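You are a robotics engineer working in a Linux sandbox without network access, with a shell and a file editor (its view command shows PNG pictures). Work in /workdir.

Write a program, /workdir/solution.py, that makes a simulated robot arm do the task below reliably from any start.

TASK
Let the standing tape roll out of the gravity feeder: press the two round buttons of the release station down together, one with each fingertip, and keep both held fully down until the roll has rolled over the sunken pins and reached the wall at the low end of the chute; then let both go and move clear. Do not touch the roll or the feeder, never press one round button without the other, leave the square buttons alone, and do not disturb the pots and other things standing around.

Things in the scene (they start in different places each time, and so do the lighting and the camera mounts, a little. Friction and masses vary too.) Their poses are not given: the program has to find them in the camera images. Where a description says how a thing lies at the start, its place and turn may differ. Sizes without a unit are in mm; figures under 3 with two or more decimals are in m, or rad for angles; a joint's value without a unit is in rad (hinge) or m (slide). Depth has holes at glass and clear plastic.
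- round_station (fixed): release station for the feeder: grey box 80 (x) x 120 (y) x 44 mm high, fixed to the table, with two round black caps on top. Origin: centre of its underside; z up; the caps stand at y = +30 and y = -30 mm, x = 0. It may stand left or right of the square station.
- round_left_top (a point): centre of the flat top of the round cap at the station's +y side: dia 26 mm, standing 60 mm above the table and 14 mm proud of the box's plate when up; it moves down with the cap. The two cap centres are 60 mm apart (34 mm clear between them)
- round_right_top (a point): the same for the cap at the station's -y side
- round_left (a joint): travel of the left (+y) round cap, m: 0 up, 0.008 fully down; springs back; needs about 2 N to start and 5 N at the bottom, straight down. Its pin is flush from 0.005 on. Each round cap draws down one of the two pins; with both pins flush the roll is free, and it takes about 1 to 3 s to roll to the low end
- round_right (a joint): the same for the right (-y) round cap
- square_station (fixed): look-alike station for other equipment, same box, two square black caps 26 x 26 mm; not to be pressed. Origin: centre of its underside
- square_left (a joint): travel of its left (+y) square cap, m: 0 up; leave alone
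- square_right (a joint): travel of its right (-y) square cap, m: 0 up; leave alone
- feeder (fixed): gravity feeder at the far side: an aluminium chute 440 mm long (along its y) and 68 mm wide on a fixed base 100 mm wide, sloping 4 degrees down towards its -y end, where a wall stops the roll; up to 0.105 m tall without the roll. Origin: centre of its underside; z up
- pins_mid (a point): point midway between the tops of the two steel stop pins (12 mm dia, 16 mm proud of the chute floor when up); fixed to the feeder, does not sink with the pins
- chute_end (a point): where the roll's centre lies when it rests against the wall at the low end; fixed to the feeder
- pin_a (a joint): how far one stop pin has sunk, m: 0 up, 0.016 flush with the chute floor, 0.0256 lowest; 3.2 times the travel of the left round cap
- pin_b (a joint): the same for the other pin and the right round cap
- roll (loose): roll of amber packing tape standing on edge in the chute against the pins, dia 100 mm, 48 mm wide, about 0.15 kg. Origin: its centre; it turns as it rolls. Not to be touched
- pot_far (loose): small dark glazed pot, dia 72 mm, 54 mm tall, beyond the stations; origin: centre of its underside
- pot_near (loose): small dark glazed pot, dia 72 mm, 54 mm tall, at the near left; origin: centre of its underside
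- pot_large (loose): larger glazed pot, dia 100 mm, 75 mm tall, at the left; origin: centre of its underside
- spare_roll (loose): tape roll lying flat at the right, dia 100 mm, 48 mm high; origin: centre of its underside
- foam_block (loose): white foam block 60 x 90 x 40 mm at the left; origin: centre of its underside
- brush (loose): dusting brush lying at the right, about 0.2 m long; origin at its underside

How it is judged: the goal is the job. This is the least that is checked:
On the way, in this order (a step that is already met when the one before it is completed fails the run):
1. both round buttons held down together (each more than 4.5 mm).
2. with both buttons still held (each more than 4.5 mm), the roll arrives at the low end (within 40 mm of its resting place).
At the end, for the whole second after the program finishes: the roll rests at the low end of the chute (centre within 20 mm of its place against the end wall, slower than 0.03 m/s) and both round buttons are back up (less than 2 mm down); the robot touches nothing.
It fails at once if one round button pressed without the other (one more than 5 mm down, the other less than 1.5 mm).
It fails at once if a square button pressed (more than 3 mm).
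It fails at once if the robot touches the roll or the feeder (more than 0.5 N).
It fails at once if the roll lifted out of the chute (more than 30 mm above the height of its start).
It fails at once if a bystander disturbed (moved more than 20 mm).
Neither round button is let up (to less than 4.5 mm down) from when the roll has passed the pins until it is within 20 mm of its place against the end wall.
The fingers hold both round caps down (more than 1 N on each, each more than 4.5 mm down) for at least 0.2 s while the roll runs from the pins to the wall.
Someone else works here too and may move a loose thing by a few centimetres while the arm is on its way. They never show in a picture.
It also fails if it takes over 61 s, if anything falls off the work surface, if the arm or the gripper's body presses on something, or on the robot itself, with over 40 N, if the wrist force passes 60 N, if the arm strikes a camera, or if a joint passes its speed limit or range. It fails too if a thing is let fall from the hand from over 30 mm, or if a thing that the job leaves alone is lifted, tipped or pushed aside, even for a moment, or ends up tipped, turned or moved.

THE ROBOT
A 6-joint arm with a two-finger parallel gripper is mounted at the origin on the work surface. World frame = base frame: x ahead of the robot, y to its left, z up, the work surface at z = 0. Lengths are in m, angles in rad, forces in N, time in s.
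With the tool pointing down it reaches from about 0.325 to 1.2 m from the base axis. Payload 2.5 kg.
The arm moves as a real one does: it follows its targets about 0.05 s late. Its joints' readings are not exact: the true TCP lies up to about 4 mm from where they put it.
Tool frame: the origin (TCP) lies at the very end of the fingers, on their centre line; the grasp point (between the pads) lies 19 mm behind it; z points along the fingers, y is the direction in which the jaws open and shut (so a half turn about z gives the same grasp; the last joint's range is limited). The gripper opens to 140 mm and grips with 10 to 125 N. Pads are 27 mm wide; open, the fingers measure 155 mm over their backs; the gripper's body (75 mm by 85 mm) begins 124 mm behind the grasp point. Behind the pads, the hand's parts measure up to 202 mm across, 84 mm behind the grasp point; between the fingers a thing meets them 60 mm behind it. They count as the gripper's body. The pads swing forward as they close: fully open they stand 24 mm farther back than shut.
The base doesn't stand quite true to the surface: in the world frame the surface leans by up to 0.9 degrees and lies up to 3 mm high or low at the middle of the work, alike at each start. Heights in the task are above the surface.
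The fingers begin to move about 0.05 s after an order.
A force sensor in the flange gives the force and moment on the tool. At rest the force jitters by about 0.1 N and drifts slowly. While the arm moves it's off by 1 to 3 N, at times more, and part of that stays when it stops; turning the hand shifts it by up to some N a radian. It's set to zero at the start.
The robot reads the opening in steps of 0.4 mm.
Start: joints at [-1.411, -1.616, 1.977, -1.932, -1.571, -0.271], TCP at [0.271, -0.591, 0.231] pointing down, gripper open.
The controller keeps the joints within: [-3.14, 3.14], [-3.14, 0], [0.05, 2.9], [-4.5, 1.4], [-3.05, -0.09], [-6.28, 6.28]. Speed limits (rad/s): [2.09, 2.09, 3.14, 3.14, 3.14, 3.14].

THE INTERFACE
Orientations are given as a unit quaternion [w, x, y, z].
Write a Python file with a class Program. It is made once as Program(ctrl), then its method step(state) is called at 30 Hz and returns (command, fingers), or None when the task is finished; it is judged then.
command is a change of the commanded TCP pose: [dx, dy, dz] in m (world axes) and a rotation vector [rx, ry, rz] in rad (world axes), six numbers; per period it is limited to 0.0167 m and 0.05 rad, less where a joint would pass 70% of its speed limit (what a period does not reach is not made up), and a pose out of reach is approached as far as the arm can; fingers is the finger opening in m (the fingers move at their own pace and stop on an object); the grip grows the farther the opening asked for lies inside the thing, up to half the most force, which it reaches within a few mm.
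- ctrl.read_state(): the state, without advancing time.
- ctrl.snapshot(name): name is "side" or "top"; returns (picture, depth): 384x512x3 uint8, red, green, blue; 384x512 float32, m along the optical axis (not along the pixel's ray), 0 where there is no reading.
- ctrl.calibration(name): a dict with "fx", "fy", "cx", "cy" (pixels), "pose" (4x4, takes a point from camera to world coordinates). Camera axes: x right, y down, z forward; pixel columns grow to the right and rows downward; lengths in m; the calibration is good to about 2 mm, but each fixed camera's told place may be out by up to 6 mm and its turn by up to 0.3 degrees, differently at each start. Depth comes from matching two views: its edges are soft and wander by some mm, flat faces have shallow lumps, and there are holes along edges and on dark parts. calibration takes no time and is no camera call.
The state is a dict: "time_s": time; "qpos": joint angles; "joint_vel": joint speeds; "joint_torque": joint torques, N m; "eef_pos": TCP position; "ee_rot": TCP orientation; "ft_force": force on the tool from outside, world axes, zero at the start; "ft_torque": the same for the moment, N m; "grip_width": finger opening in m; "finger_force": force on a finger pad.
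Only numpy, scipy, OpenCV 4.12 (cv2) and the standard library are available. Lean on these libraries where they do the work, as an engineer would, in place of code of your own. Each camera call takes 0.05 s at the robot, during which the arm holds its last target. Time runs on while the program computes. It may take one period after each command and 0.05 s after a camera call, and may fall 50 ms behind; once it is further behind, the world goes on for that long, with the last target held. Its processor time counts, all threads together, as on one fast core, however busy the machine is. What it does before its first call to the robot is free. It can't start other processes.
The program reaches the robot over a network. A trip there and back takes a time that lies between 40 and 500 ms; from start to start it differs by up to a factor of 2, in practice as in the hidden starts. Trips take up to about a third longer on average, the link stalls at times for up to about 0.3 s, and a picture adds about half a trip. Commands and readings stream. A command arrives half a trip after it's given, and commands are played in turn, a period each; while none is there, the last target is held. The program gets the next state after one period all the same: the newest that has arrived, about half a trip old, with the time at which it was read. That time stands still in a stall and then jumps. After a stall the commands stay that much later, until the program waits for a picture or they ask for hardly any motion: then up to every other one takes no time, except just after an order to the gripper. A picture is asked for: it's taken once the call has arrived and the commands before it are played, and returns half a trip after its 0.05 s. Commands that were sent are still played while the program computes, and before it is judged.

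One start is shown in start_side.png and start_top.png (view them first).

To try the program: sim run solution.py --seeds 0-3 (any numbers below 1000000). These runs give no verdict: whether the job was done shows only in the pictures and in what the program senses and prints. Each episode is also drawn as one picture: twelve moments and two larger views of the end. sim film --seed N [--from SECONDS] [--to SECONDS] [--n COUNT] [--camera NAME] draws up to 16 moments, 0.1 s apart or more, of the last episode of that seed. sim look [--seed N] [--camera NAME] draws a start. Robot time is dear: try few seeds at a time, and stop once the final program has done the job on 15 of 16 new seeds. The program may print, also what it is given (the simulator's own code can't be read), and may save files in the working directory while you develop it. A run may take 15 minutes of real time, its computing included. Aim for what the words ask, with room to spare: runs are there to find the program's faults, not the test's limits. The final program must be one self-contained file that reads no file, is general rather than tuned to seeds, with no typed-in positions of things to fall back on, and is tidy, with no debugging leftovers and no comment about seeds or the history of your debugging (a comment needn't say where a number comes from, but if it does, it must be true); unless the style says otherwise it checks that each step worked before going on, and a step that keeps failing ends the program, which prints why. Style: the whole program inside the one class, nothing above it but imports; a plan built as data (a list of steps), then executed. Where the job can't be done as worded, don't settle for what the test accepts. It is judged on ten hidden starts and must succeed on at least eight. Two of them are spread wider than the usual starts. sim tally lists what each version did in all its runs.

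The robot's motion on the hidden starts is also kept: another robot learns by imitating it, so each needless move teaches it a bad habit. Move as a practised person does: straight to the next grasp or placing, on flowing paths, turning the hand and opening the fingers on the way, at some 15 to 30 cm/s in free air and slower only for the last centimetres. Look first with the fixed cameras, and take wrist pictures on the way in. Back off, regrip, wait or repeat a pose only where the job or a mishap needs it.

View /workdir/start_side.png

View /workdir/start_top.png

```bash
cd /workdir; ls -la; sim --help; sim run --help; sim look --help; sim film --help; python3 -V
```

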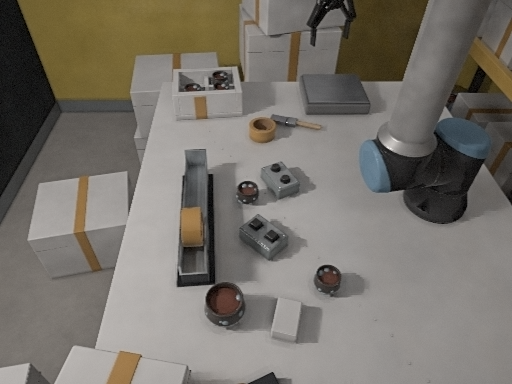

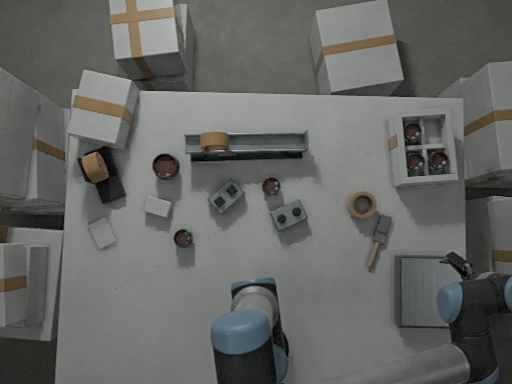

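```text
total 496
drwxr-xr-x  3 agent agent   4096 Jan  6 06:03 .
drwxr-xr-x 23 root  root    4096 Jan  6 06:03 ..
drwxr-xr-x  2 agent agent   4096 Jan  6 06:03 pics
-rw-r--r--  1 agent agent 249340 Jan  1  1970 start_side.png
-rw-r--r--  1 agent agent 244645 Jan  1  1970 start_top.png
usage: sim [-h] {run,look,film,tally} ...

positional arguments:
  {run,look,film,tally}

options:
  -h, --help            show this help message and exit
usage: sim run [-h] [--seeds SEEDS] [--film] program

positional arguments:
  program

options:
  -h, --help     show this help message and exit
  --seeds SEEDS
  --film
usage: sim look [-h] [--seed SEED] [--camera CAMERA]

options:
  -h, --help       show this help message and exit
  --seed SEED
  --camera CAMERA
usage: sim film [-h] [--seed SEED] [--from START] [--to STOP] [--n N]
                [--camera CAMERA]

options:
  -h, --help       show this help message and exit
  --seed SEED
  --from START
  --to STOP
  --n N
  --camera CAMERA
Python 3.13.15
```

```bash
cd /workdir; mkdir -p data; cat > cap.py <<'E'
import numpy as np, pickle, time, os
class Program:
    def __init__(s, ctrl):
        s.c=ctrl
    def step(s, st):
        d={'st':st}
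        for n in ('top','side'):
            d[n]=[]
            for k in range(2):
                d[n].append(s.c.snapshot(n)); print(n, s.c.read_state()['time_s'])
            d[n+'_cal']=s.c.calibration(n)
        print(st, d['top_cal'], d['side_cal'])
        pickle.dump(d,open('/workdir/data/%d.pkl'%len(os.listdir('/workdir/data')),'wb'))
        return None
E
sim run cap.py --seeds 0-5; ls data pics; sim look --seed 7; sim tally
```

```text
seed 0: ran (2.32 s)
  peaks (forces smoothed over 0.04 s; joint_speed as a share of its limit): {'wrist_N': 0.03, 'joint_speed': 0.0}
  printed:
    top 0.175
    top 0.4333
    side 0.6667
    side 0.9417
    {'time_s': 0.0, 'qpos': array([-1.41100153, -1.61630059,  1.97740266, -1.93189954, -1.57080087,
           -0.27100396]), 'joint_vel': array([ 0.0014841 , -0.00102873, -0.0028825 , -0.00151309, -0.0023973 ,
            0.0001207 ]), 'joint_torque': array([-4.31281866e-01, -4.04205453e+01, -4.46038666e+01, -4.26781481e+00,
           -4.08339215e-02,  9.02962233e-03]), 'eef_pos': array([ 0.2714343 , -0.59062617,  0.23121219]), 'ee_rot': array([ 1.93631581e-06,  8.41901631e-01, -5.39631026e-01, -1.31251680e-06]), 'ft_force': array([0., 0., 0.]), 'ft_torque': array([-4.55306779e-05, -6.40631184e-04,  3.87524466e-04]), 'finger_force': 0.0, 'grip_width': 0.139978} {'fx': 460.3375332985028, 'fy': 460.3375332985028, 'cx': 257.94581967408374, 'cy': 199.68731171122343, 'pose': array([[ 1.10793505e-02, -9.93705920e-01,  1.11471037e-01,
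             3.61349890e-01],
           [-9.99938092e-01, -1.08955446e-02,  2.25796243e-03,
             8.88675082e-03],
           [-1.02921298e-03, -1.11489153e-01, -9.93765118e-01,
             1.71175240e+00],
           [ 0.00000000e+00,  0.00000000e+00,  0.00000000e+00,
             1.00000000e+00]])} {'fx': 396.9196425656358, 'fy': 396.9196425656358, 'cx': 257.8227699681374, 'cy': 192.44183083426265, 'pose': array([[-0.99593411,  0.07244074, -0.05354995,  0.60829093],
           [ 0.08905426,  0.70205592, -0.70653154,  0.82959247],
           [-0.01358661, -0.70842771, -0.70565259,  0.91064945],
           [ 0.        ,  0.        ,  0.        ,  1.        ]])}
seed 1: ran (2.58 s)
  peaks (forces smoothed over 0.04 s; joint_speed as a share of its limit): {'wrist_N': 0.03, 'joint_speed': 0.0}
  printed:
    top 0.225
    top 0.5417
    side 0.8667
    side 1.1833
    {'time_s': 0.0, 'qpos': array([-1.41099972, -1.61629893,  1.97740014, -1.93190134, -1.57080035,
           -0.27099918]), 'joint_vel': array([-0.00067717,  0.00049482, -0.00242154, -0.00034241,  0.00361686,
            0.00284774]), 'joint_torque': array([-4.26409886e-01, -4.04500062e+01, -4.45927471e+01, -4.26447833e+00,
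           -1.60073972e-02,  2.09646401e-02]), 'eef_pos': array([ 0.27143589, -0.59062777,  0.23121301]), 'ee_rot': array([ 2.75862778e-06,  8.41900829e-01, -5.39632277e-01, -2.34378122e-07]), 'ft_force': array([0., 0., 0.]), 'ft_torque': array([0.00742528, 0.0049499 , 0.00279793]), 'finger_force': 0.0, 'grip_width': 0.139978} {'fx': 460.3375332985028, 'fy': 460.3375332985028, 'cx': 257.94581967408374, 'cy': 199.68731171122343, 'pose': array([[ 0.01408633, -0.99331033,  0.11461312,  0.36091692],
           [-0.99977406, -0.01581654, -0.01420069,  0.02958752],
           [ 0.01591848, -0.11438719, -0.9933087 ,  1.6936623 ],
           [ 0.        ,  0.        ,  0.        ,  1.        ]])} {'fx': 396.9196425656358, 'fy': 396.9196425656358, 'cx': 257.8227699681374, 'cy': 192.44183083426265, 'pose': array([[-0.99154214,  0.09939577, -0.0834546 ,  0.62481593],
           [ 0.12915977,  0.69266219, -0.7096033 ,  0.82703289],
           [-0.01272572, -0.71438055, -0.69964169,  0.90665759],
           [ 0.        ,  0.        ,  0.        ,  1.        ]])}
seed 2: ran (2.46 s)
  peaks (forces smoothed over 0.04 s; joint_speed as a share of its limit): {'wrist_N': 0.03, 'joint_speed': 0.0}
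  printed:
    top 0.25
    top 0.525
    side 0.825
    side 1.0833
    {'time_s': 0.0, 'qpos': array([-1.41099729, -1.61629887,  1.9774013 , -1.9318997 , -1.57080232,
           -0.27099772]), 'joint_vel': array([-0.00106692, -0.00145651,  0.00223482,  0.00091531,  0.00210247,
           -0.00217741]), 'joint_torque': array([-4.31201157e-01, -4.04698101e+01, -4.46047446e+01, -4.26826269e+00,
           -3.87953308e-02, -1.61405712e-02]), 'eef_pos': array([ 0.27143643, -0.590626  ,  0.23121202]), 'ee_rot': array([ 2.35026547e-06,  8.41901094e-01, -5.39631864e-01, -1.91892286e-06]), 'ft_force': array([0., 0., 0.]), 'ft_torque': array([-0.00011399,  0.00107873,  0.00081346]), 'finger_force': 0.0, 'grip_width': 0.139978} {'fx': 460.3375332985028, 'fy': 460.3375332985028, 'cx': 257.94581967408374, 'cy': 199.68731171122343, 'pose': array([[ 2.61919951e-03, -9.93930259e-01,  1.09980819e-01,
             3.58721946e-01],
           [-9.99726257e-01, -4.55639224e-05,  2.33967630e-02,
             9.27183904e-04],
           [-2.32497395e-02, -1.10011994e-01, -9.93658297e-01,
             1.69484408e+00],
           [ 0.00000000e+00,  0.00000000e+00,  0.00000000e+00,
             1.00000000e+00]])} {'fx': 396.9196425656358, 'fy': 396.9196425656358, 'cx': 257.8227699681374, 'cy': 192.44183083426265, 'pose': array([[-9.96706906e-01,  5.66470969e-02, -5.80211086e-02,
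             6.09722899e-01],
           [ 8.10872812e-02,  7.00174101e-01, -7.09352579e-01,
             8.37931925e-01],
           [ 4.42113252e-04, -7.11721388e-01, -7.02461722e-01,
             9.14622447e-01],
           [ 0.00000000e+00,  0.00000000e+00,  0.00000000e+00,
             1.00000000e+00]])}
seed 3: ran (2.24 s)
  peaks (forces smoothed over 0.04 s; joint_speed as a share of its limit): {'wrist_N': 0.03, 'joint_speed': 0.0}
  printed:
    top 0.175
    top 0.425
    side 0.65
    side 0.8833
    {'time_s': 0.0, 'qpos': array([-1.41099904, -1.61629919,  1.9773995 , -1.93189991, -1.57079792,
           -0.27100013]), 'joint_vel': array([-0.00158162,  0.00150545,  0.00058937,  0.00153745, -0.00040872,
           -0.00144346]), 'joint_torque': array([-4.50005016e-01, -4.05030826e+01, -4.46098061e+01, -4.24305729e+00,
           -2.81935477e-02, -3.17891372e-03]), 'eef_pos': array([ 0.27143713, -0.59062728,  0.23121343]), 'ee_rot': array([ 1.75425464e-06,  8.41901269e-01, -5.39631590e-01,  4.99145438e-07]), 'ft_force': array([0., 0., 0.]), 'ft_torque': array([-0.00584551,  0.00091557,  0.00445618]), 'finger_force': 0.0, 'grip_width': 0.139978} {'fx': 460.3375332985028, 'fy': 460.3375332985028, 'cx': 257.94581967408374, 'cy': 199.68731171122343, 'pose': array([[ 0.01495185, -0.99644774,  0.08287543,  0.38724803],
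           [-0.99988292, -0.01463056,  0.00448269, -0.00263329],
           [-0.00325426, -0.08293275, -0.99654983,  1.72807833],
           [ 0.        ,  0.        ,  0.        ,  1.        ]])} {'fx': 396.9196425656358, 'fy': 396.9196425656358, 'cx': 257.8227699681374, 'cy': 192.44183083426265, 'pose': array([[-0.99332307,  0.08457766, -0.07845949,  0.62578937],
           [ 0.11530783,  0.70630441, -0.69845414,  0.84010972],
           [-0.00365733, -0.70283761, -0.71134093,  0.9036601 ],
           [ 0.        ,  0.        ,  0.        ,  1.        ]])}
seed 4: ran (2.43 s)
  peaks (forces smoothed over 0.04 s; joint_speed as a share of its limit): {'wrist_N': 0.03, 'joint_speed': 0.0}
  printed:
    top 0.2167
    top 0.4833
    side 0.7333
    side 1.05
    {'time_s': 0.0, 'qpos': array([-1.41099929, -1.61629885,  1.97740079, -1.93189846, -1.57079998,
           -0.27100025]), 'joint_vel': array([-0.00042035,  0.00068397, -0.00064163, -0.00160741, -0.00123382,
            0.00086414]), 'joint_torque': array([-4.35119263e-01, -4.04872418e+01, -4.46099067e+01, -4.25935326e+00,
           -5.88875602e-02, -1.22513333e-02]), 'eef_pos': array([ 0.27143606, -0.59062625,  0.23121219]), 'ee_rot': array([ 1.29038062e-06,  8.41901234e-01, -5.39631645e-01, -1.29486019e-06]), 'ft_force': array([0., 0., 0.]), 'ft_torque': array([ 0.00103695, -0.00193944,  0.00907562]), 'finger_force': 0.0, 'grip_width': 0.139978} {'fx': 460.3375332985028, 'fy': 460.3375332985028, 'cx': 257.94581967408374, 'cy': 199.68731171122343, 'pose': array([[-2.72016329e-02, -9.93438071e-01,  1.11089468e-01,
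             3.77333048e-01],
           [-9.99618005e-01,  2.75764829e-02,  1.83893208e-03,
             3.79347178e-04],
           [-4.89032195e-03, -1.10997010e-01, -9.93808708e-01,
             1.71759722e+00],
           [ 0.00000000e+00,  0.00000000e+00,  0.00000000e+00,
             1.00000000e+00]])} {'fx': 396.9196425656358, 'fy': 396.9196425656358, 'cx': 257.8227699681374, 'cy': 192.44183083426265, 'pose': array([[-0.99723697,  0.06511418, -0.03575695,  0.60137629],
           [ 0.07129002,  0.70353723, -0.70707361,  0.83851771],
           [-0.02088417, -0.70766906, -0.70623533,  0.90450945],
           [ 0.        ,  0.        ,  0.        ,  1.        ]])}
seed 5: ran (2.98 s)
  peaks (forces smoothed over 0.04 s; joint_speed as a share of its limit): {'wrist_N': 0.03, 'joint_speed': 0.0}
  printed:
    top 0.425
    top 0.8083
    side 1.1917
    side 1.575
    {'time_s': 0.0, 'qpos': array([-1.4109989 , -1.61630077,  1.97740032, -1.93190267, -1.57079963,
           -0.27100252]), 'joint_vel': array([ 7.70487147e-04,  3.24233743e-03, -1.27636843e-03, -3.00184650e-03,
            1.17194597e-03,  7.15601538e-05]), 'joint_torque': array([-4.32896985e-01, -4.05284185e+01, -4.46324096e+01, -4.24899817e+00,
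           -6.49175004e-02,  1.05025742e-02]), 'eef_pos': array([ 0.27143668, -0.59062779,  0.23121421]), 'ee_rot': array([ 3.63253797e-06,  8.41901952e-01, -5.39630525e-01,  1.03066173e-06]), 'ft_force': array([0., 0., 0.]), 'ft_torque': array([-0.00873429, -0.00307195, -0.00074516]), 'finger_force': 0.0, 'grip_width': 0.139978} {'fx': 460.3375332985028, 'fy': 460.3375332985028, 'cx': 257.94581967408374, 'cy': 199.68731171122343, 'pose': array([[-0.00694269, -0.99442287,  0.10523761,  0.36439555],
           [-0.99997242,  0.0066266 , -0.00335299,  0.00859706],
           [ 0.00263693, -0.10525799, -0.99444145,  1.72514518],
           [ 0.        ,  0.        ,  0.        ,  1.        ]])} {'fx': 396.9196425656358, 'fy': 396.9196425656358, 'cx': 257.8227699681374, 'cy': 192.44183083426265, 'pose': array([[-0.99106924,  0.11036243, -0.07484577,  0.61455311],
           [ 0.13111001,  0.70406098, -0.69793144,  0.82656276],
           [-0.02432942, -0.70151142, -0.7122428 ,  0.92482755],
           [ 0.        ,  0.        ,  0.        ,  1.        ]])}
6 run
data:
0.pkl
1.pkl
2.pkl
3.pkl
4.pkl
5.pkl

pics:
picture: /workdir/pics/look_1.png
version 1, cap.py: 6 runs, on seeds 0-5; peak wrist force 0 N, highest fall 0 mm, largest shift of a thing to be left alone 0 mm
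The program as it stands hasn't run.
```

```bash
cd /workdir; cat > viz.py <<'E'
import pickle,numpy as np,cv2,sys
def cloud(dep,c):
    v,u=np.mgrid[:384,:512]
    P=np.stack([(u-c['cx'])/c['fx']*dep,(v-c['cy'])/c['fy']*dep,dep],-1)
    return P@c['pose'][:3,:3].T+c['pose'][:3,3]
def ortho(img,c,z,x0=.3,x1=.95,y0=-.4,y1=.4,r=.001):
    X,Y=np.meshgrid(np.arange(x1,x0,-r),np.arange(y1,y0,-r),indexing='ij')
    P=(np.stack([X,Y,X*0+z],-1)-c['pose'][:3,3])@c['pose'][:3,:3]
    return cv2.remap(img,(P[...,0]/P[...,2]*c['fx']+c['cx']).astype('f4'),(P[...,1]/P[...,2]*c['fy']+c['cy']).astype('f4'),cv2.INTER_CUBIC)
if __name__=='__main__':
  for i in map(int,sys.argv[1:]):
    d=pickle.load(open(f'data/{i}.pkl','rb'));rows=[]
    for n in('top','side'):
        im,dep=d[n][0];c=d[n+'_cal'];P=cloud(dep,c)
        h=cv2.applyColorMap(np.clip((P[...,2]+.01)/.1*255,0,255).astype('u1'),cv2.COLORMAP_JET);h[dep==0]=0
        rows.append(np.hstack([ortho(im[...,::-1].copy(),c,.06),ortho(h,c,.06)]))
    cv2.imwrite(f'pics/o{i}.png',np.vstack(rows))
E
python3 viz.py 0 1 2 3 4 5
```

View /workdir/pics/o0.png

View /workdir/pics/o3.png

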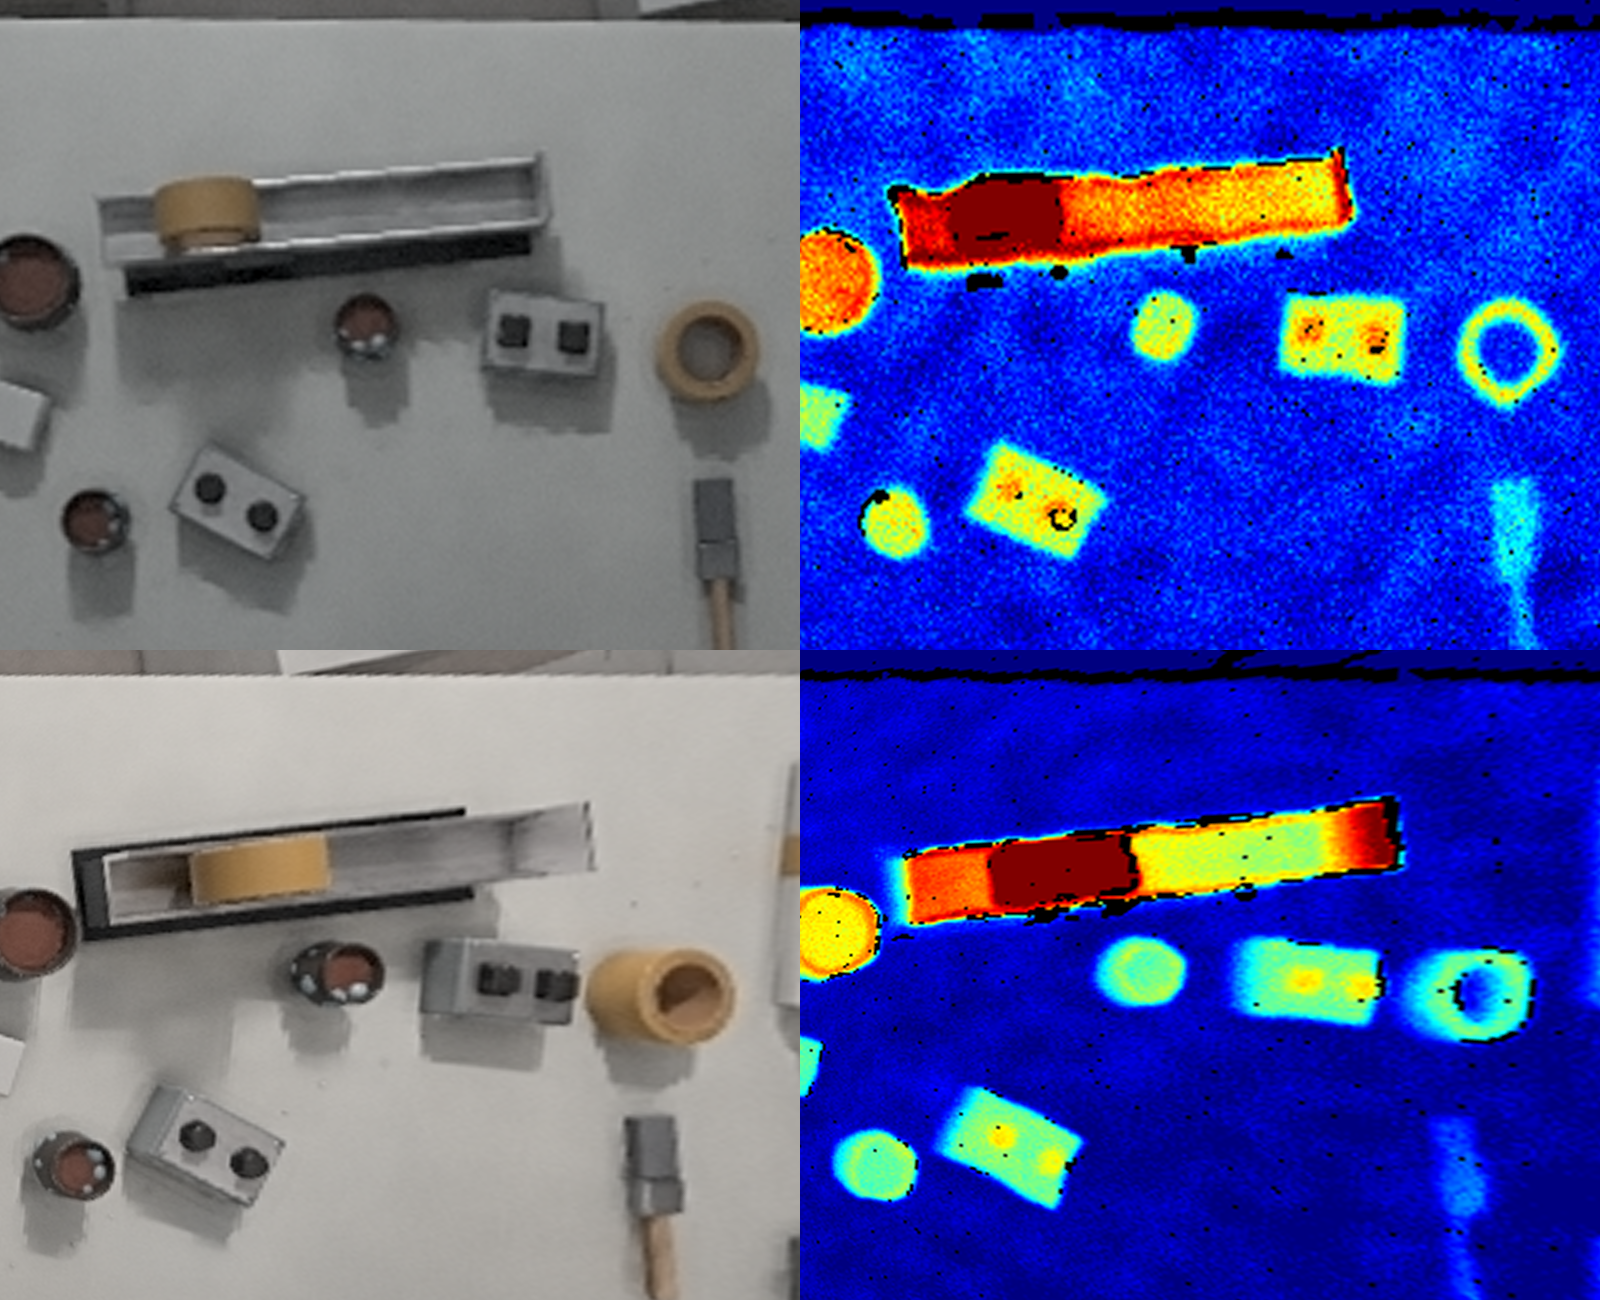

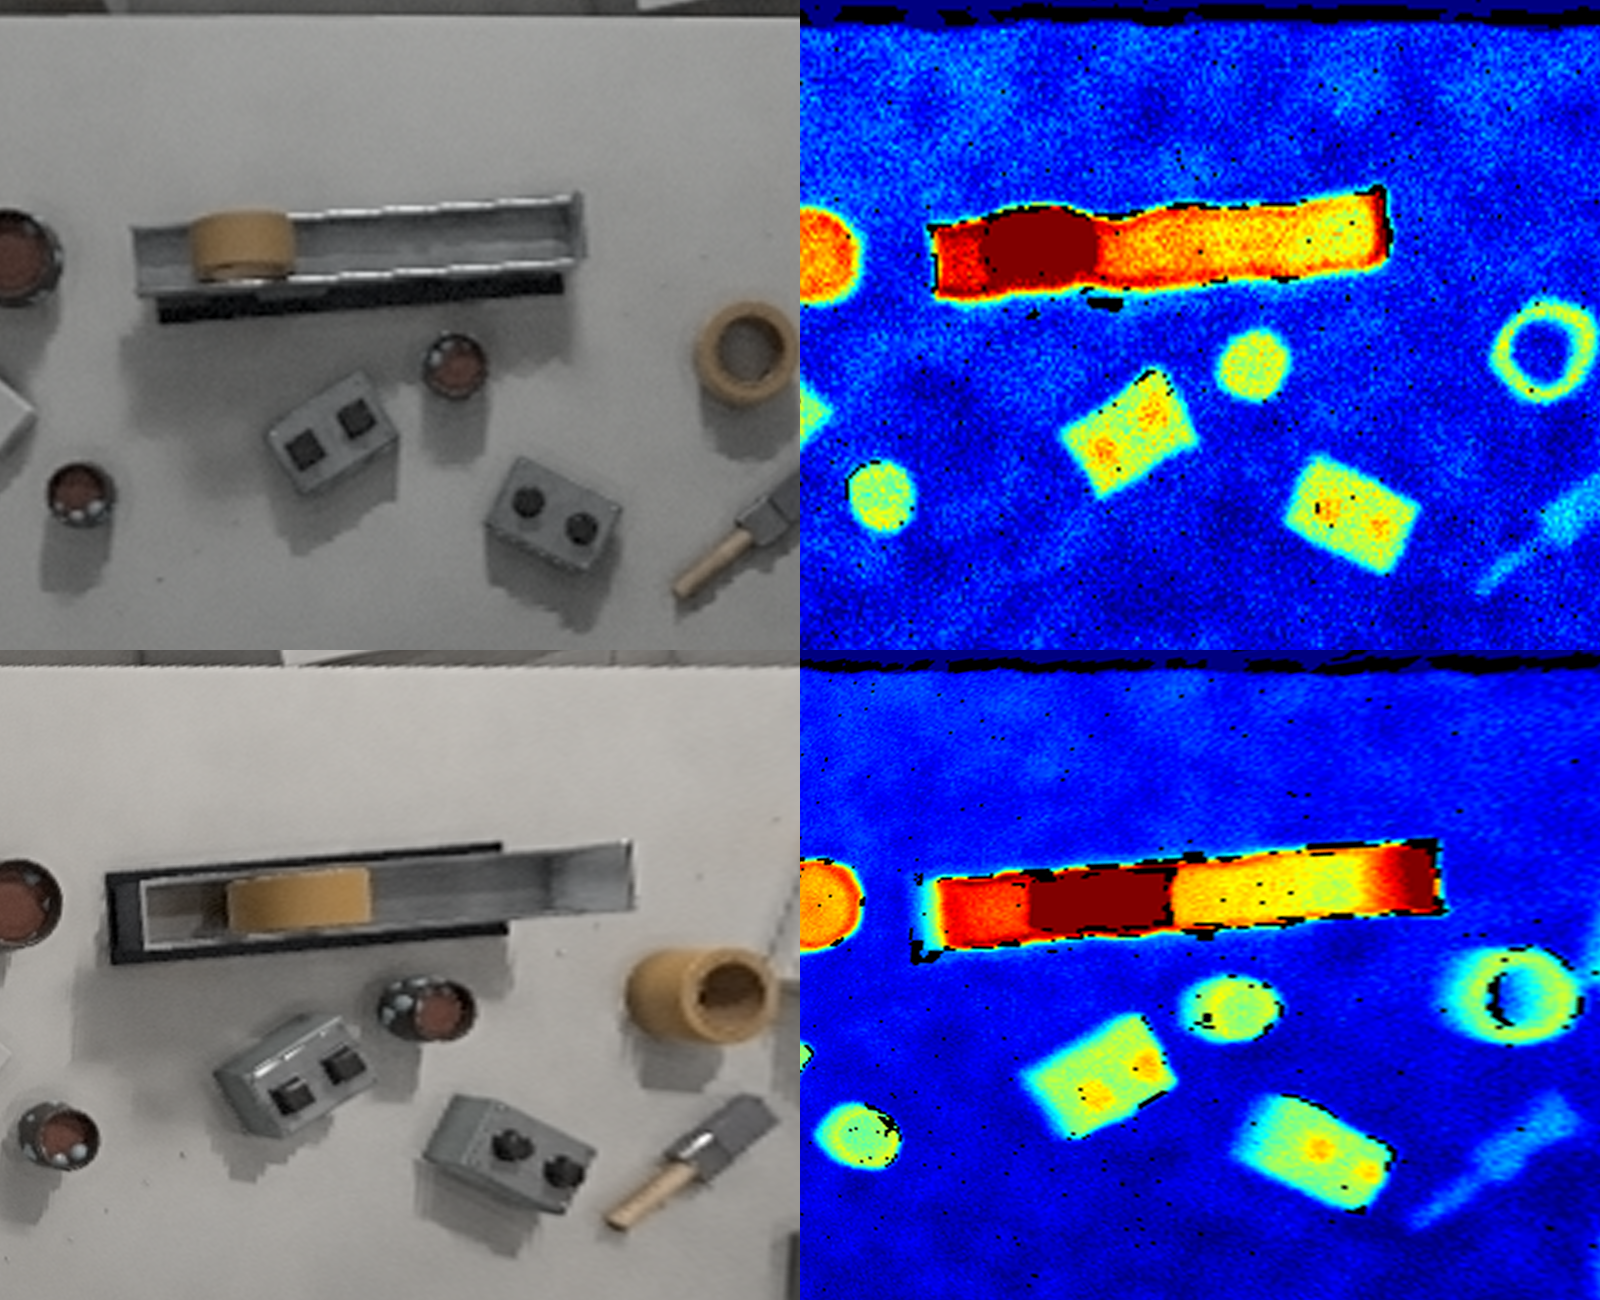

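```bash
cd /workdir; cat > v2.py <<'E'
from viz import *
rows=[]
for i in (1,2,4,5):
    d=pickle.load(open(f'data/{i}.pkl','rb'))
    rows.append(np.hstack([ortho(d[n][0][0][...,::-1].copy(),d[n+'_cal'],.06,.4,.82,-.4,.4) for n in('top','side')]))
cv2.imwrite('pics/a.png',np.vstack(rows))
for i in range(6):
    d=pickle.load(open(f'data/{i}.pkl','rb'))
    for n in('top','side'):
        for k in (0,1):
            P=cloud(d[n][k][1],d[n+'_cal']).reshape(-1,3);P=P[(abs(P[:,2])<.025)&(P[:,0]>.25)&(P[:,0]<.9)&(abs(P[:,1])<.5)]
            A=np.c_[P[:,0]-.55,P[:,1],np.ones(len(P))];m=np.ones(len(P),bool)
            for _ in range(4):
                c=np.linalg.lstsq(A[m],P[m,2],rcond=None)[0];r=P[:,2]-A@c;m=abs(r)<2.5*r[m].std()
            print(i,n,np.degrees(c[:2]).round(2),(c[2]*1e3).round(1),(r[m].std()*1e3).round(1))
E
python3 v2.py
```

View /workdir/pics/a.png

```text
0 top [ 0.55 -0.03] 3.6 4.8
0 top [ 0.51 -0.06] 3.4 4.7
0 side [0.45 0.17] -6.0 2.2
0 side [0.44 0.15] -5.9 2.3
1 top [0.58 0.34] -3.9 4.9
1 top [0.61 0.3 ] -3.8 4.8
1 side [0.52 0.05] -1.2 2.2
1 side [0.5  0.04] -1.1 2.2
2 top [ 0.54 -0.15] 7.6 4.9
2 top [ 0.54 -0.15] 7.7 4.8
2 side [ 0.69 -0.17] 3.1 2.2
2 side [ 0.7  -0.14] 2.9 2.3
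3 top [0.65 0.14] 3.1 4.8
3 top [0.63 0.14] 3.0 4.7
3 side [0.89 0.15] -0.3 2.3
3 side [0.9  0.15] -0.4 2.2
4 top [0.66 0.14] -10.4 5.0
4 top [0.65 0.12] -10.5 5.0
4 side [0.5  0.15] -4.2 2.3
4 side [0.51 0.17] -4.3 2.3
5 top [0.65 0.11] 0.0 4.9
5 top [0.62 0.11] 0.1 4.9
5 side [0.77 0.21] 0.3 2.3
5 side [0.77 0.2 ] 0.3 2.2
```

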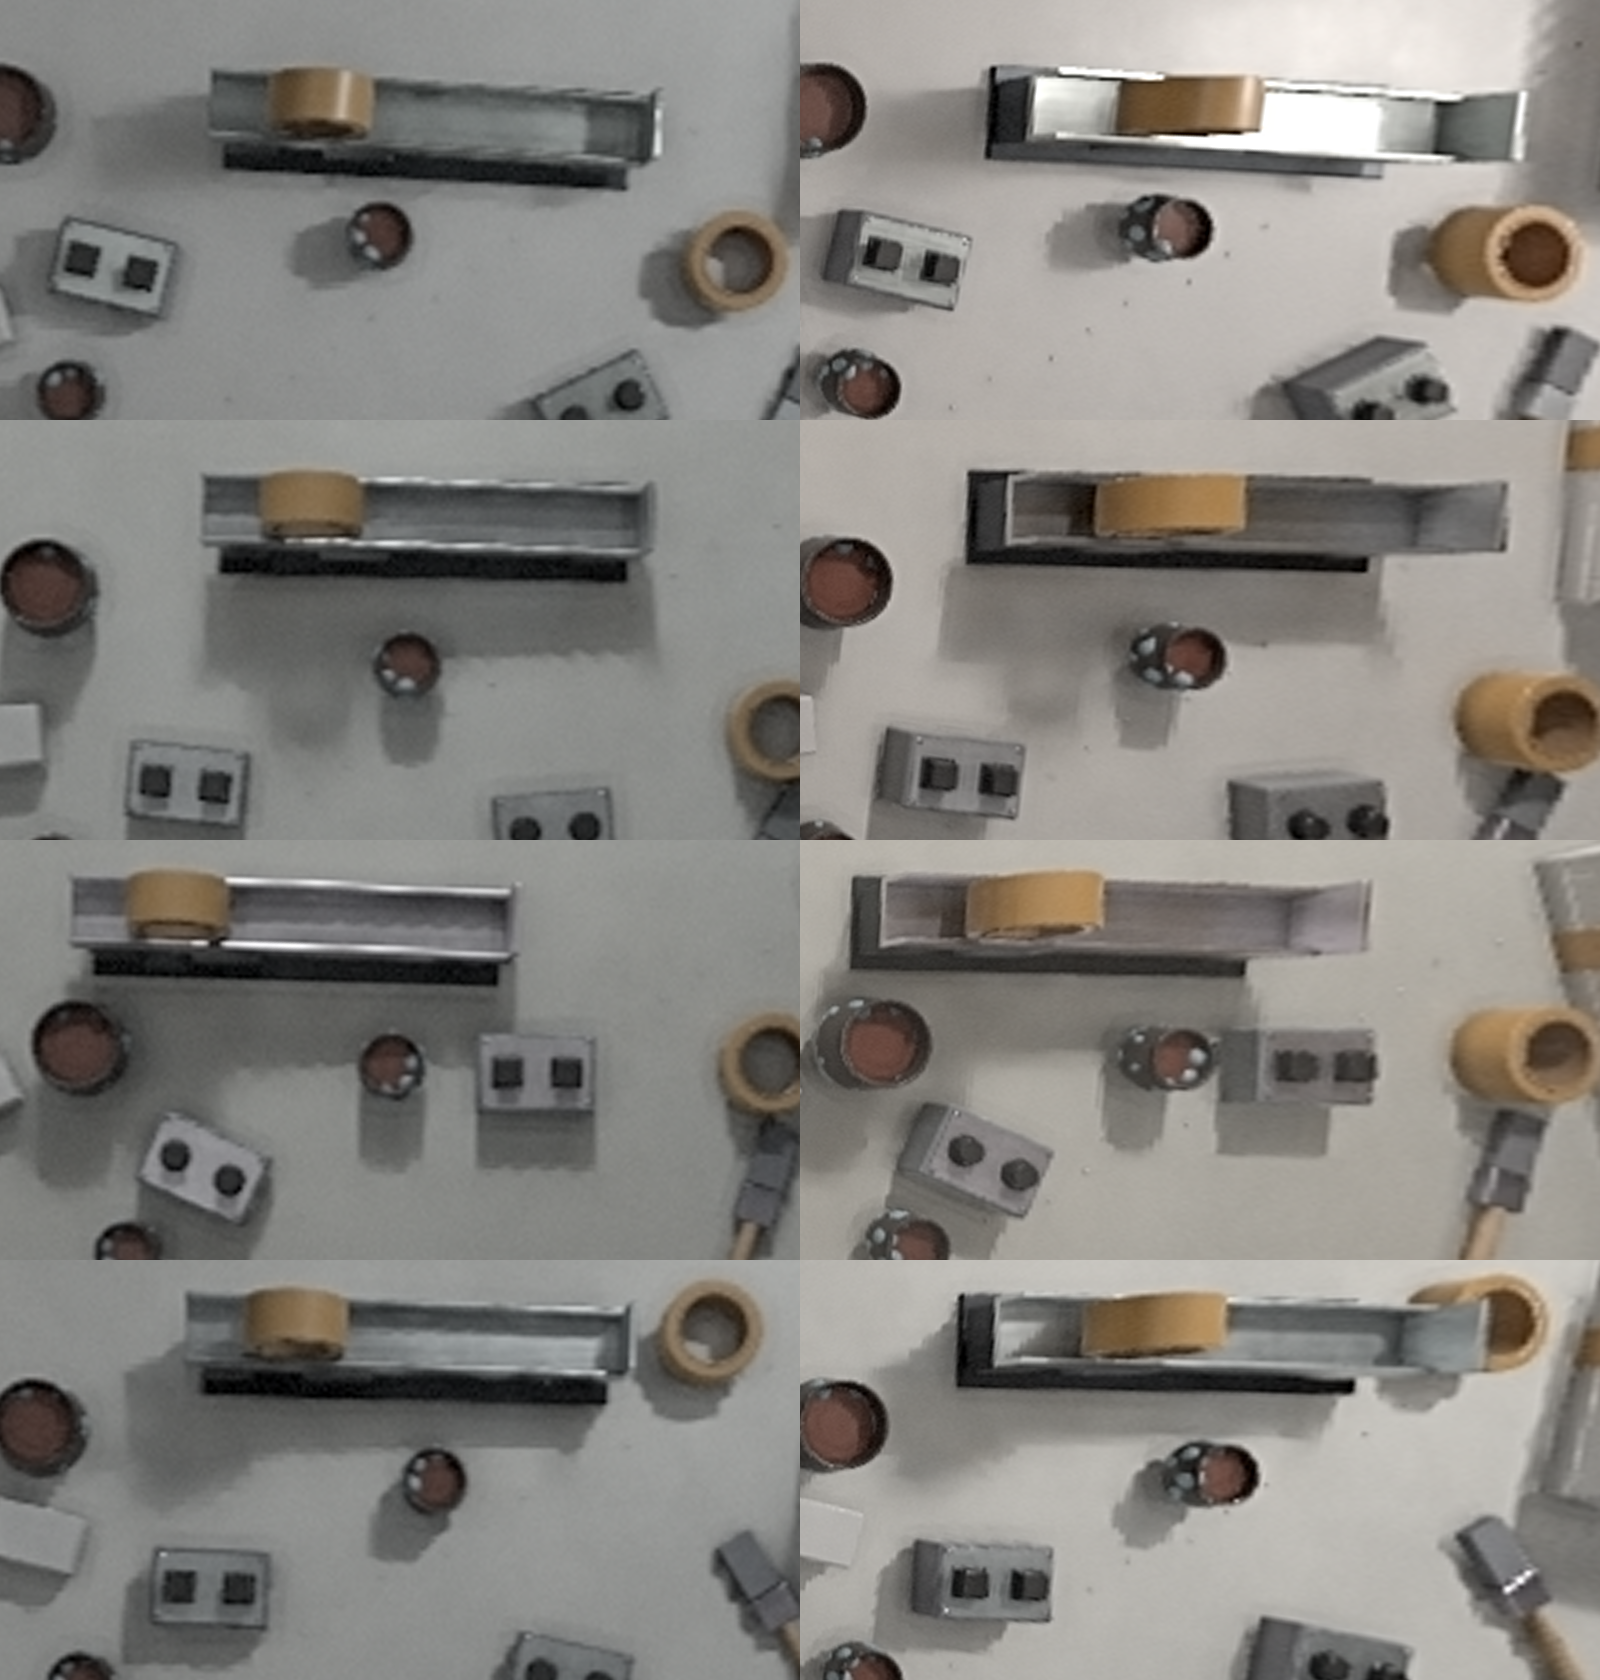

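```bash
cd /workdir; cat > perc.py <<'E'
import itertools
import cv2
import numpy as np
from scipy import ndimage
from scipy.optimize import least_squares


class Program:
    CAP_R, CAP_Y, CAP_TOP, PLATE_TOP, TRAVEL = 0.013, 0.030, 0.060, 0.044, 0.008
    ROLL_R = 0.050
    AREA = (0.22, 1.0, -0.6, 0.6)
    CELL = 0.002

    def capture(self, name):
        picture, depth = self.ctrl.snapshot(name)
        cal = self.ctrl.calibration(name)
        pose = np.asarray(cal["pose"])
        v, u = np.indices(depth.shape)
        rays = np.dstack([(u - cal["cx"]) / cal["fx"], (v - cal["cy"]) / cal["fy"],
                          np.ones(depth.shape)]) @ pose[:3, :3].T
        points = pose[:3, 3] + rays * np.where(depth > 0, depth, np.nan)[..., None]
        if name not in self.tables:
            self.tables[name] = self.fit_table(points[::3, ::3].reshape(-1, 3))
        table = self.tables[name]
        return dict(cal=cal, pose=pose, rays=rays, points=points, table=table, picture=picture,
                    height=points[..., 2] - points[..., :2] @ table[:2] - table[2],
                    grey=cv2.cvtColor(picture, cv2.COLOR_RGB2GRAY).astype(np.float32))

    def in_area(self, points):
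        x0, x1, y0, y1 = self.AREA
        x, y = points[..., 0], points[..., 1]
        return (x > x0) & (x < x1) & (y > y0) & (y < y1)

    def fit_table(self, points):
        points = points[self.in_area(points) & (np.abs(points[:, 2]) < 0.03)]
        basis = np.c_[points[:, :2], np.ones(len(points))]
        keep = np.ones(len(points), bool)
        for _ in range(4):
            plane = np.linalg.lstsq(basis[keep], points[keep, 2], rcond=None)[0]
            error = points[:, 2] - basis @ plane
            keep = np.abs(error) < 2.5 * error[keep].std()
        return plane

    @staticmethod
    def project(view, xy, height):
        z = xy @ view["table"][:2] + view["table"][2] + height
        p = (np.concatenate([xy, z[..., None]], -1) - view["pose"][:3, 3]) @ view["pose"][:3, :3]
        cal = view["cal"]
        return np.stack([p[..., 0] / p[..., 2] * cal["fx"] + cal["cx"],
                         p[..., 1] / p[..., 2] * cal["fy"] + cal["cy"]], -1).astype(np.float32)

    @staticmethod
    def unproject(view, rays, height):
        normal = np.r_[-view["table"][:2], 1.0]
        eye = view["pose"][:3, 3]
        reach = (view["table"][2] + height - eye @ normal) / (rays @ normal)
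        return eye[:2] + rays[..., :2] * reach[..., None]

    @staticmethod
    def axes(yaw):
        return np.array([[np.cos(yaw), np.sin(yaw)], [-np.sin(yaw), np.cos(yaw)]])

    def find_stations(self, view):
        x0, x1, y0, y1 = self.AREA
        grid = np.dstack(np.meshgrid(np.arange(x0, x1, self.CELL), np.arange(y0, y1, self.CELL), indexing="ij"))
        pixels = self.project(view, grid, (self.PLATE_TOP + self.CAP_TOP) / 2)
        grey = cv2.remap(view["grey"], pixels, None, cv2.INTER_LINEAR)
        grey = np.log(grey + 10)
        inner = ndimage.gaussian_filter(grey, 0.004 / self.CELL)
        k = int(0.021 / self.CELL)
        ring = np.zeros((2 * k + 1,) * 2, np.uint8)
        cv2.circle(ring, (k, k), k, 1)
        contrast = cv2.filter2D(grey, -1, ring / ring.sum()) - inner
        height = cv2.remap(view["height"].astype(np.float32), pixels, None, cv2.INTER_NEAREST)
        peaks = (contrast == ndimage.maximum_filter(contrast, k)) & (contrast > 0.2) & ~(np.abs(height - self.CAP_TOP) > 0.03)
        plate = np.array([(x, y) for x in (-0.027, 0.027) for y in np.linspace(-0.048, 0.048, 9)] + [(x, 0) for x in (-0.015, 0, 0.015)])
        around = np.array([(x, y) for x in (-0.056, 0.056) for y in np.linspace(-0.06, 0.06, 7)] + [(x, y) for y in (-0.076, 0.076) for x in np.linspace(-0.04, 0.04, 5)])
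        found = []
        for (a, ca), (b, cb) in itertools.combinations(zip(grid[peaks], contrast[peaks]), 2):
            if abs(np.linalg.norm(a - b) - 2 * self.CAP_Y) > 0.009:
                continue
            centre, yaw = (a + b) / 2, np.arctan2(a[0] - b[0], b[1] - a[1])
            on, off = (cv2.remap(view["height"].astype(np.float32), self.project(view, centre + p @ self.axes(yaw), self.PLATE_TOP)[None], None, cv2.INTER_NEAREST)[0] for p in (plate, around))
            level = np.mean(np.abs(on - self.PLATE_TOP) < 0.013)
            free = np.mean(off < self.PLATE_TOP / 2)
            if level > 0.6 and free > 0.4:
                found.append((level * free * min(ca, cb), np.r_[centre, yaw], level, free, min(ca,cb)))
        return sorted(found, key=lambda f: -f[0])

    def fit_caps(self, view, guess):
        u, v = self.project(view, guess[:2], self.CAP_TOP).astype(int)
        window = np.s_[max(v - 35, 0):v + 35, max(u - 35, 0):u + 35]
        rays, grey = view["rays"][window].reshape(-1, 3), view["grey"][window].ravel()
        levels = np.stack([self.unproject(view, rays, h) for h in np.linspace(self.PLATE_TOP+self.LOW, self.CAP_TOP, 6)])

        def distance(pose, square, levels):
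            local = (levels - pose[:2]) @ self.axes(pose[2]).T
            x, y = np.abs(local[..., 0]), np.abs(np.abs(local[..., 1]) - self.CAP_Y)
            return (np.maximum(x, y) if square else np.hypot(x, y)).min(0) - self.CAP_R

        fits = {}
        pose = guess
        for margin, shapes in ((0.011, (False,)), (0.010, (False, True))):
            near = distance(pose, False, levels) < margin
            lv, seen, start = levels[:, near], grey[near], pose
            dark, light = np.percentile(seen, [10, 75])
            seen = (seen - dark) / (light - dark)
            for square in shapes:
                def residual(p):
                    return p[3] + (p[4] - p[3]) * (0.5 + 0.5 * np.tanh(distance(p, square, lv) / self.BLUR)) - seen
                fit = least_squares(residual, np.r_[start, 0, 1], x_scale=[0.002, 0.002, 0.05, 0.2, 0.2], loss="soft_l1", f_scale=0.15, max_nfev=20, ftol=1e-3)
                fits[square] = fit
                if not square: pose = fit.x[:3]
        return fits[False].x[:3], np.log(fits[True].cost / fits[False].cost), fits[False].cost/len(seen), fits[True].cost/len(seen)
    BLUR=0.0018
    LOW=0.0
E
cat > t.py <<'E'
import pickle,sys,time,glob,numpy as np
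from perc import Program
np.set_printoptions(precision=4,suppress=True)
class C:
    def __init__(s,d): s.d=d
    def snapshot(s,n): return s.d[n][0]
    def calibration(s,n): return s.d[n+'_cal']
for i in range(len(glob.glob('data/*.pkl'))):
    p=Program();p.ctrl=C(pickle.load(open(f'data/{i}.pkl','rb')));p.tables={}
    t=time.time();top=p.capture('top');side=p.capture('side')
    f=p.find_stations(top);print(i,len(f),time.time()-t)
    for s in f:
        a=p.fit_caps(top,s[1]);b=p.fit_caps(side,a[0])
        print('  ',np.array(s[2:]).round(2),a[0],np.array(a[1:]),np.array(b[1:]),((b[0]-a[0])*[1e3,1e3,57.3]).round(1))
    print('  ',time.time()-t)
E
python3 t.py
```

```text
0 2 0.08722233772277832
   [1.   1.   0.87] [ 0.4459  0.1643 -0.495 ] [-0.2142  0.0143  0.0116] [0.1711 0.0095 0.0113] [1.3 2.2 0.5]
   [0.95 1.   0.66] [ 0.6142 -0.1449 -0.1374] [-0.4877  0.0254  0.0156] [-0.1592  0.0206  0.0176] [1.3 3.4 2.9]
   0.12941861152648926
1 4 0.06181812286376953
   [0.67 0.96 0.7 ] [ 0.5538  0.2915 -0.2289] [-0.4397  0.0275  0.0177] [-0.2454  0.0225  0.0176] [ 2.7 -5.8 -0.2]
   [0.76 0.83 0.2 ] [ 0.4274 -0.2002 -0.1628] [-0.031   0.036   0.0349] [0.2225 0.0138 0.0172] [-13.6 -10.5  34.6]
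   [0.67 0.62 0.25] [ 0.3148 -0.4834 -2.1864] [-0.3626  0.0455  0.0317] [-0.1356  0.1146  0.1   ] [ -41.3  157.7 -174.6]
   [0.71 0.58 0.22] [ 0.7015 -0.1841 -0.733 ] [-0.0291  0.0458  0.0445] [-0.4953  0.0415  0.0253] [-160.2  329.8 -865. ]
   0.1749744415283203
2 3 0.04530692100524902
   [1.   0.96 0.76] [ 0.4078 -0.155  -3.0527] [-0.1464  0.0159  0.0138] [0.1139 0.023  0.0258] [ 5.  11.1 -1.3]
   [0.81 1.   0.59] [ 0.4539  0.2157 -0.111 ] [-0.4249  0.0251  0.0164] [-0.3292  0.0197  0.0141] [ 5.5 11.9  0.9]
   [0.67 1.   0.6 ] [ 0.4538  0.2157 -0.102 ] [-0.4138  0.0267  0.0176] [-0.3292  0.0197  0.0141] [ 5.6 11.9  0.4]
   0.10590243339538574
3 3 0.04775571823120117
   [1.   1.   0.67] [ 0.4325 -0.1556 -0.4581] [-0.2378  0.0161  0.0127] [0.1249 0.0166 0.0188] [4.3 6.7 0.3]
   [0.9  1.   0.67] [ 0.4325 -0.1556 -0.4582] [-0.2406  0.0162  0.0127] [0.1249 0.0166 0.0188] [4.3 6.7 0.3]
   [0.67 0.92 0.47] [ 0.5131  0.0709 -2.6108] [-0.3352  0.032   0.0229] [-0.2696  0.0183  0.014 ] [3.4 5.2 1.3]
   0.099334716796875
4 2 0.0465703010559082
   [1.   1.   0.86] [ 0.4915  0.2005 -0.432 ] [-0.1554  0.0134  0.0115] [0.1446 0.0113 0.0131] [ 3.7 -1.3  0.7]
   [1.   1.   0.61] [ 0.5875 -0.1381 -3.1453] [-0.4709  0.0236  0.0147] [-0.0994  0.0246  0.0222] [ 4.3 -0.2 -1. ]
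   0.08239126205444336
5 2 0.04961133003234863
   [0.81 1.   0.69] [ 0.3972 -0.1699 -0.235 ] [-0.2624  0.016   0.0123] [0.1451 0.0225 0.0261] [4.9 2.1 0.2]
   [0.62 1.   0.56] [ 0.4914  0.1929 -0.0387] [-0.4435  0.0268  0.0172] [-0.274   0.0196  0.0149] [1.2 3.5 0.1]
   0.08458185195922852
```

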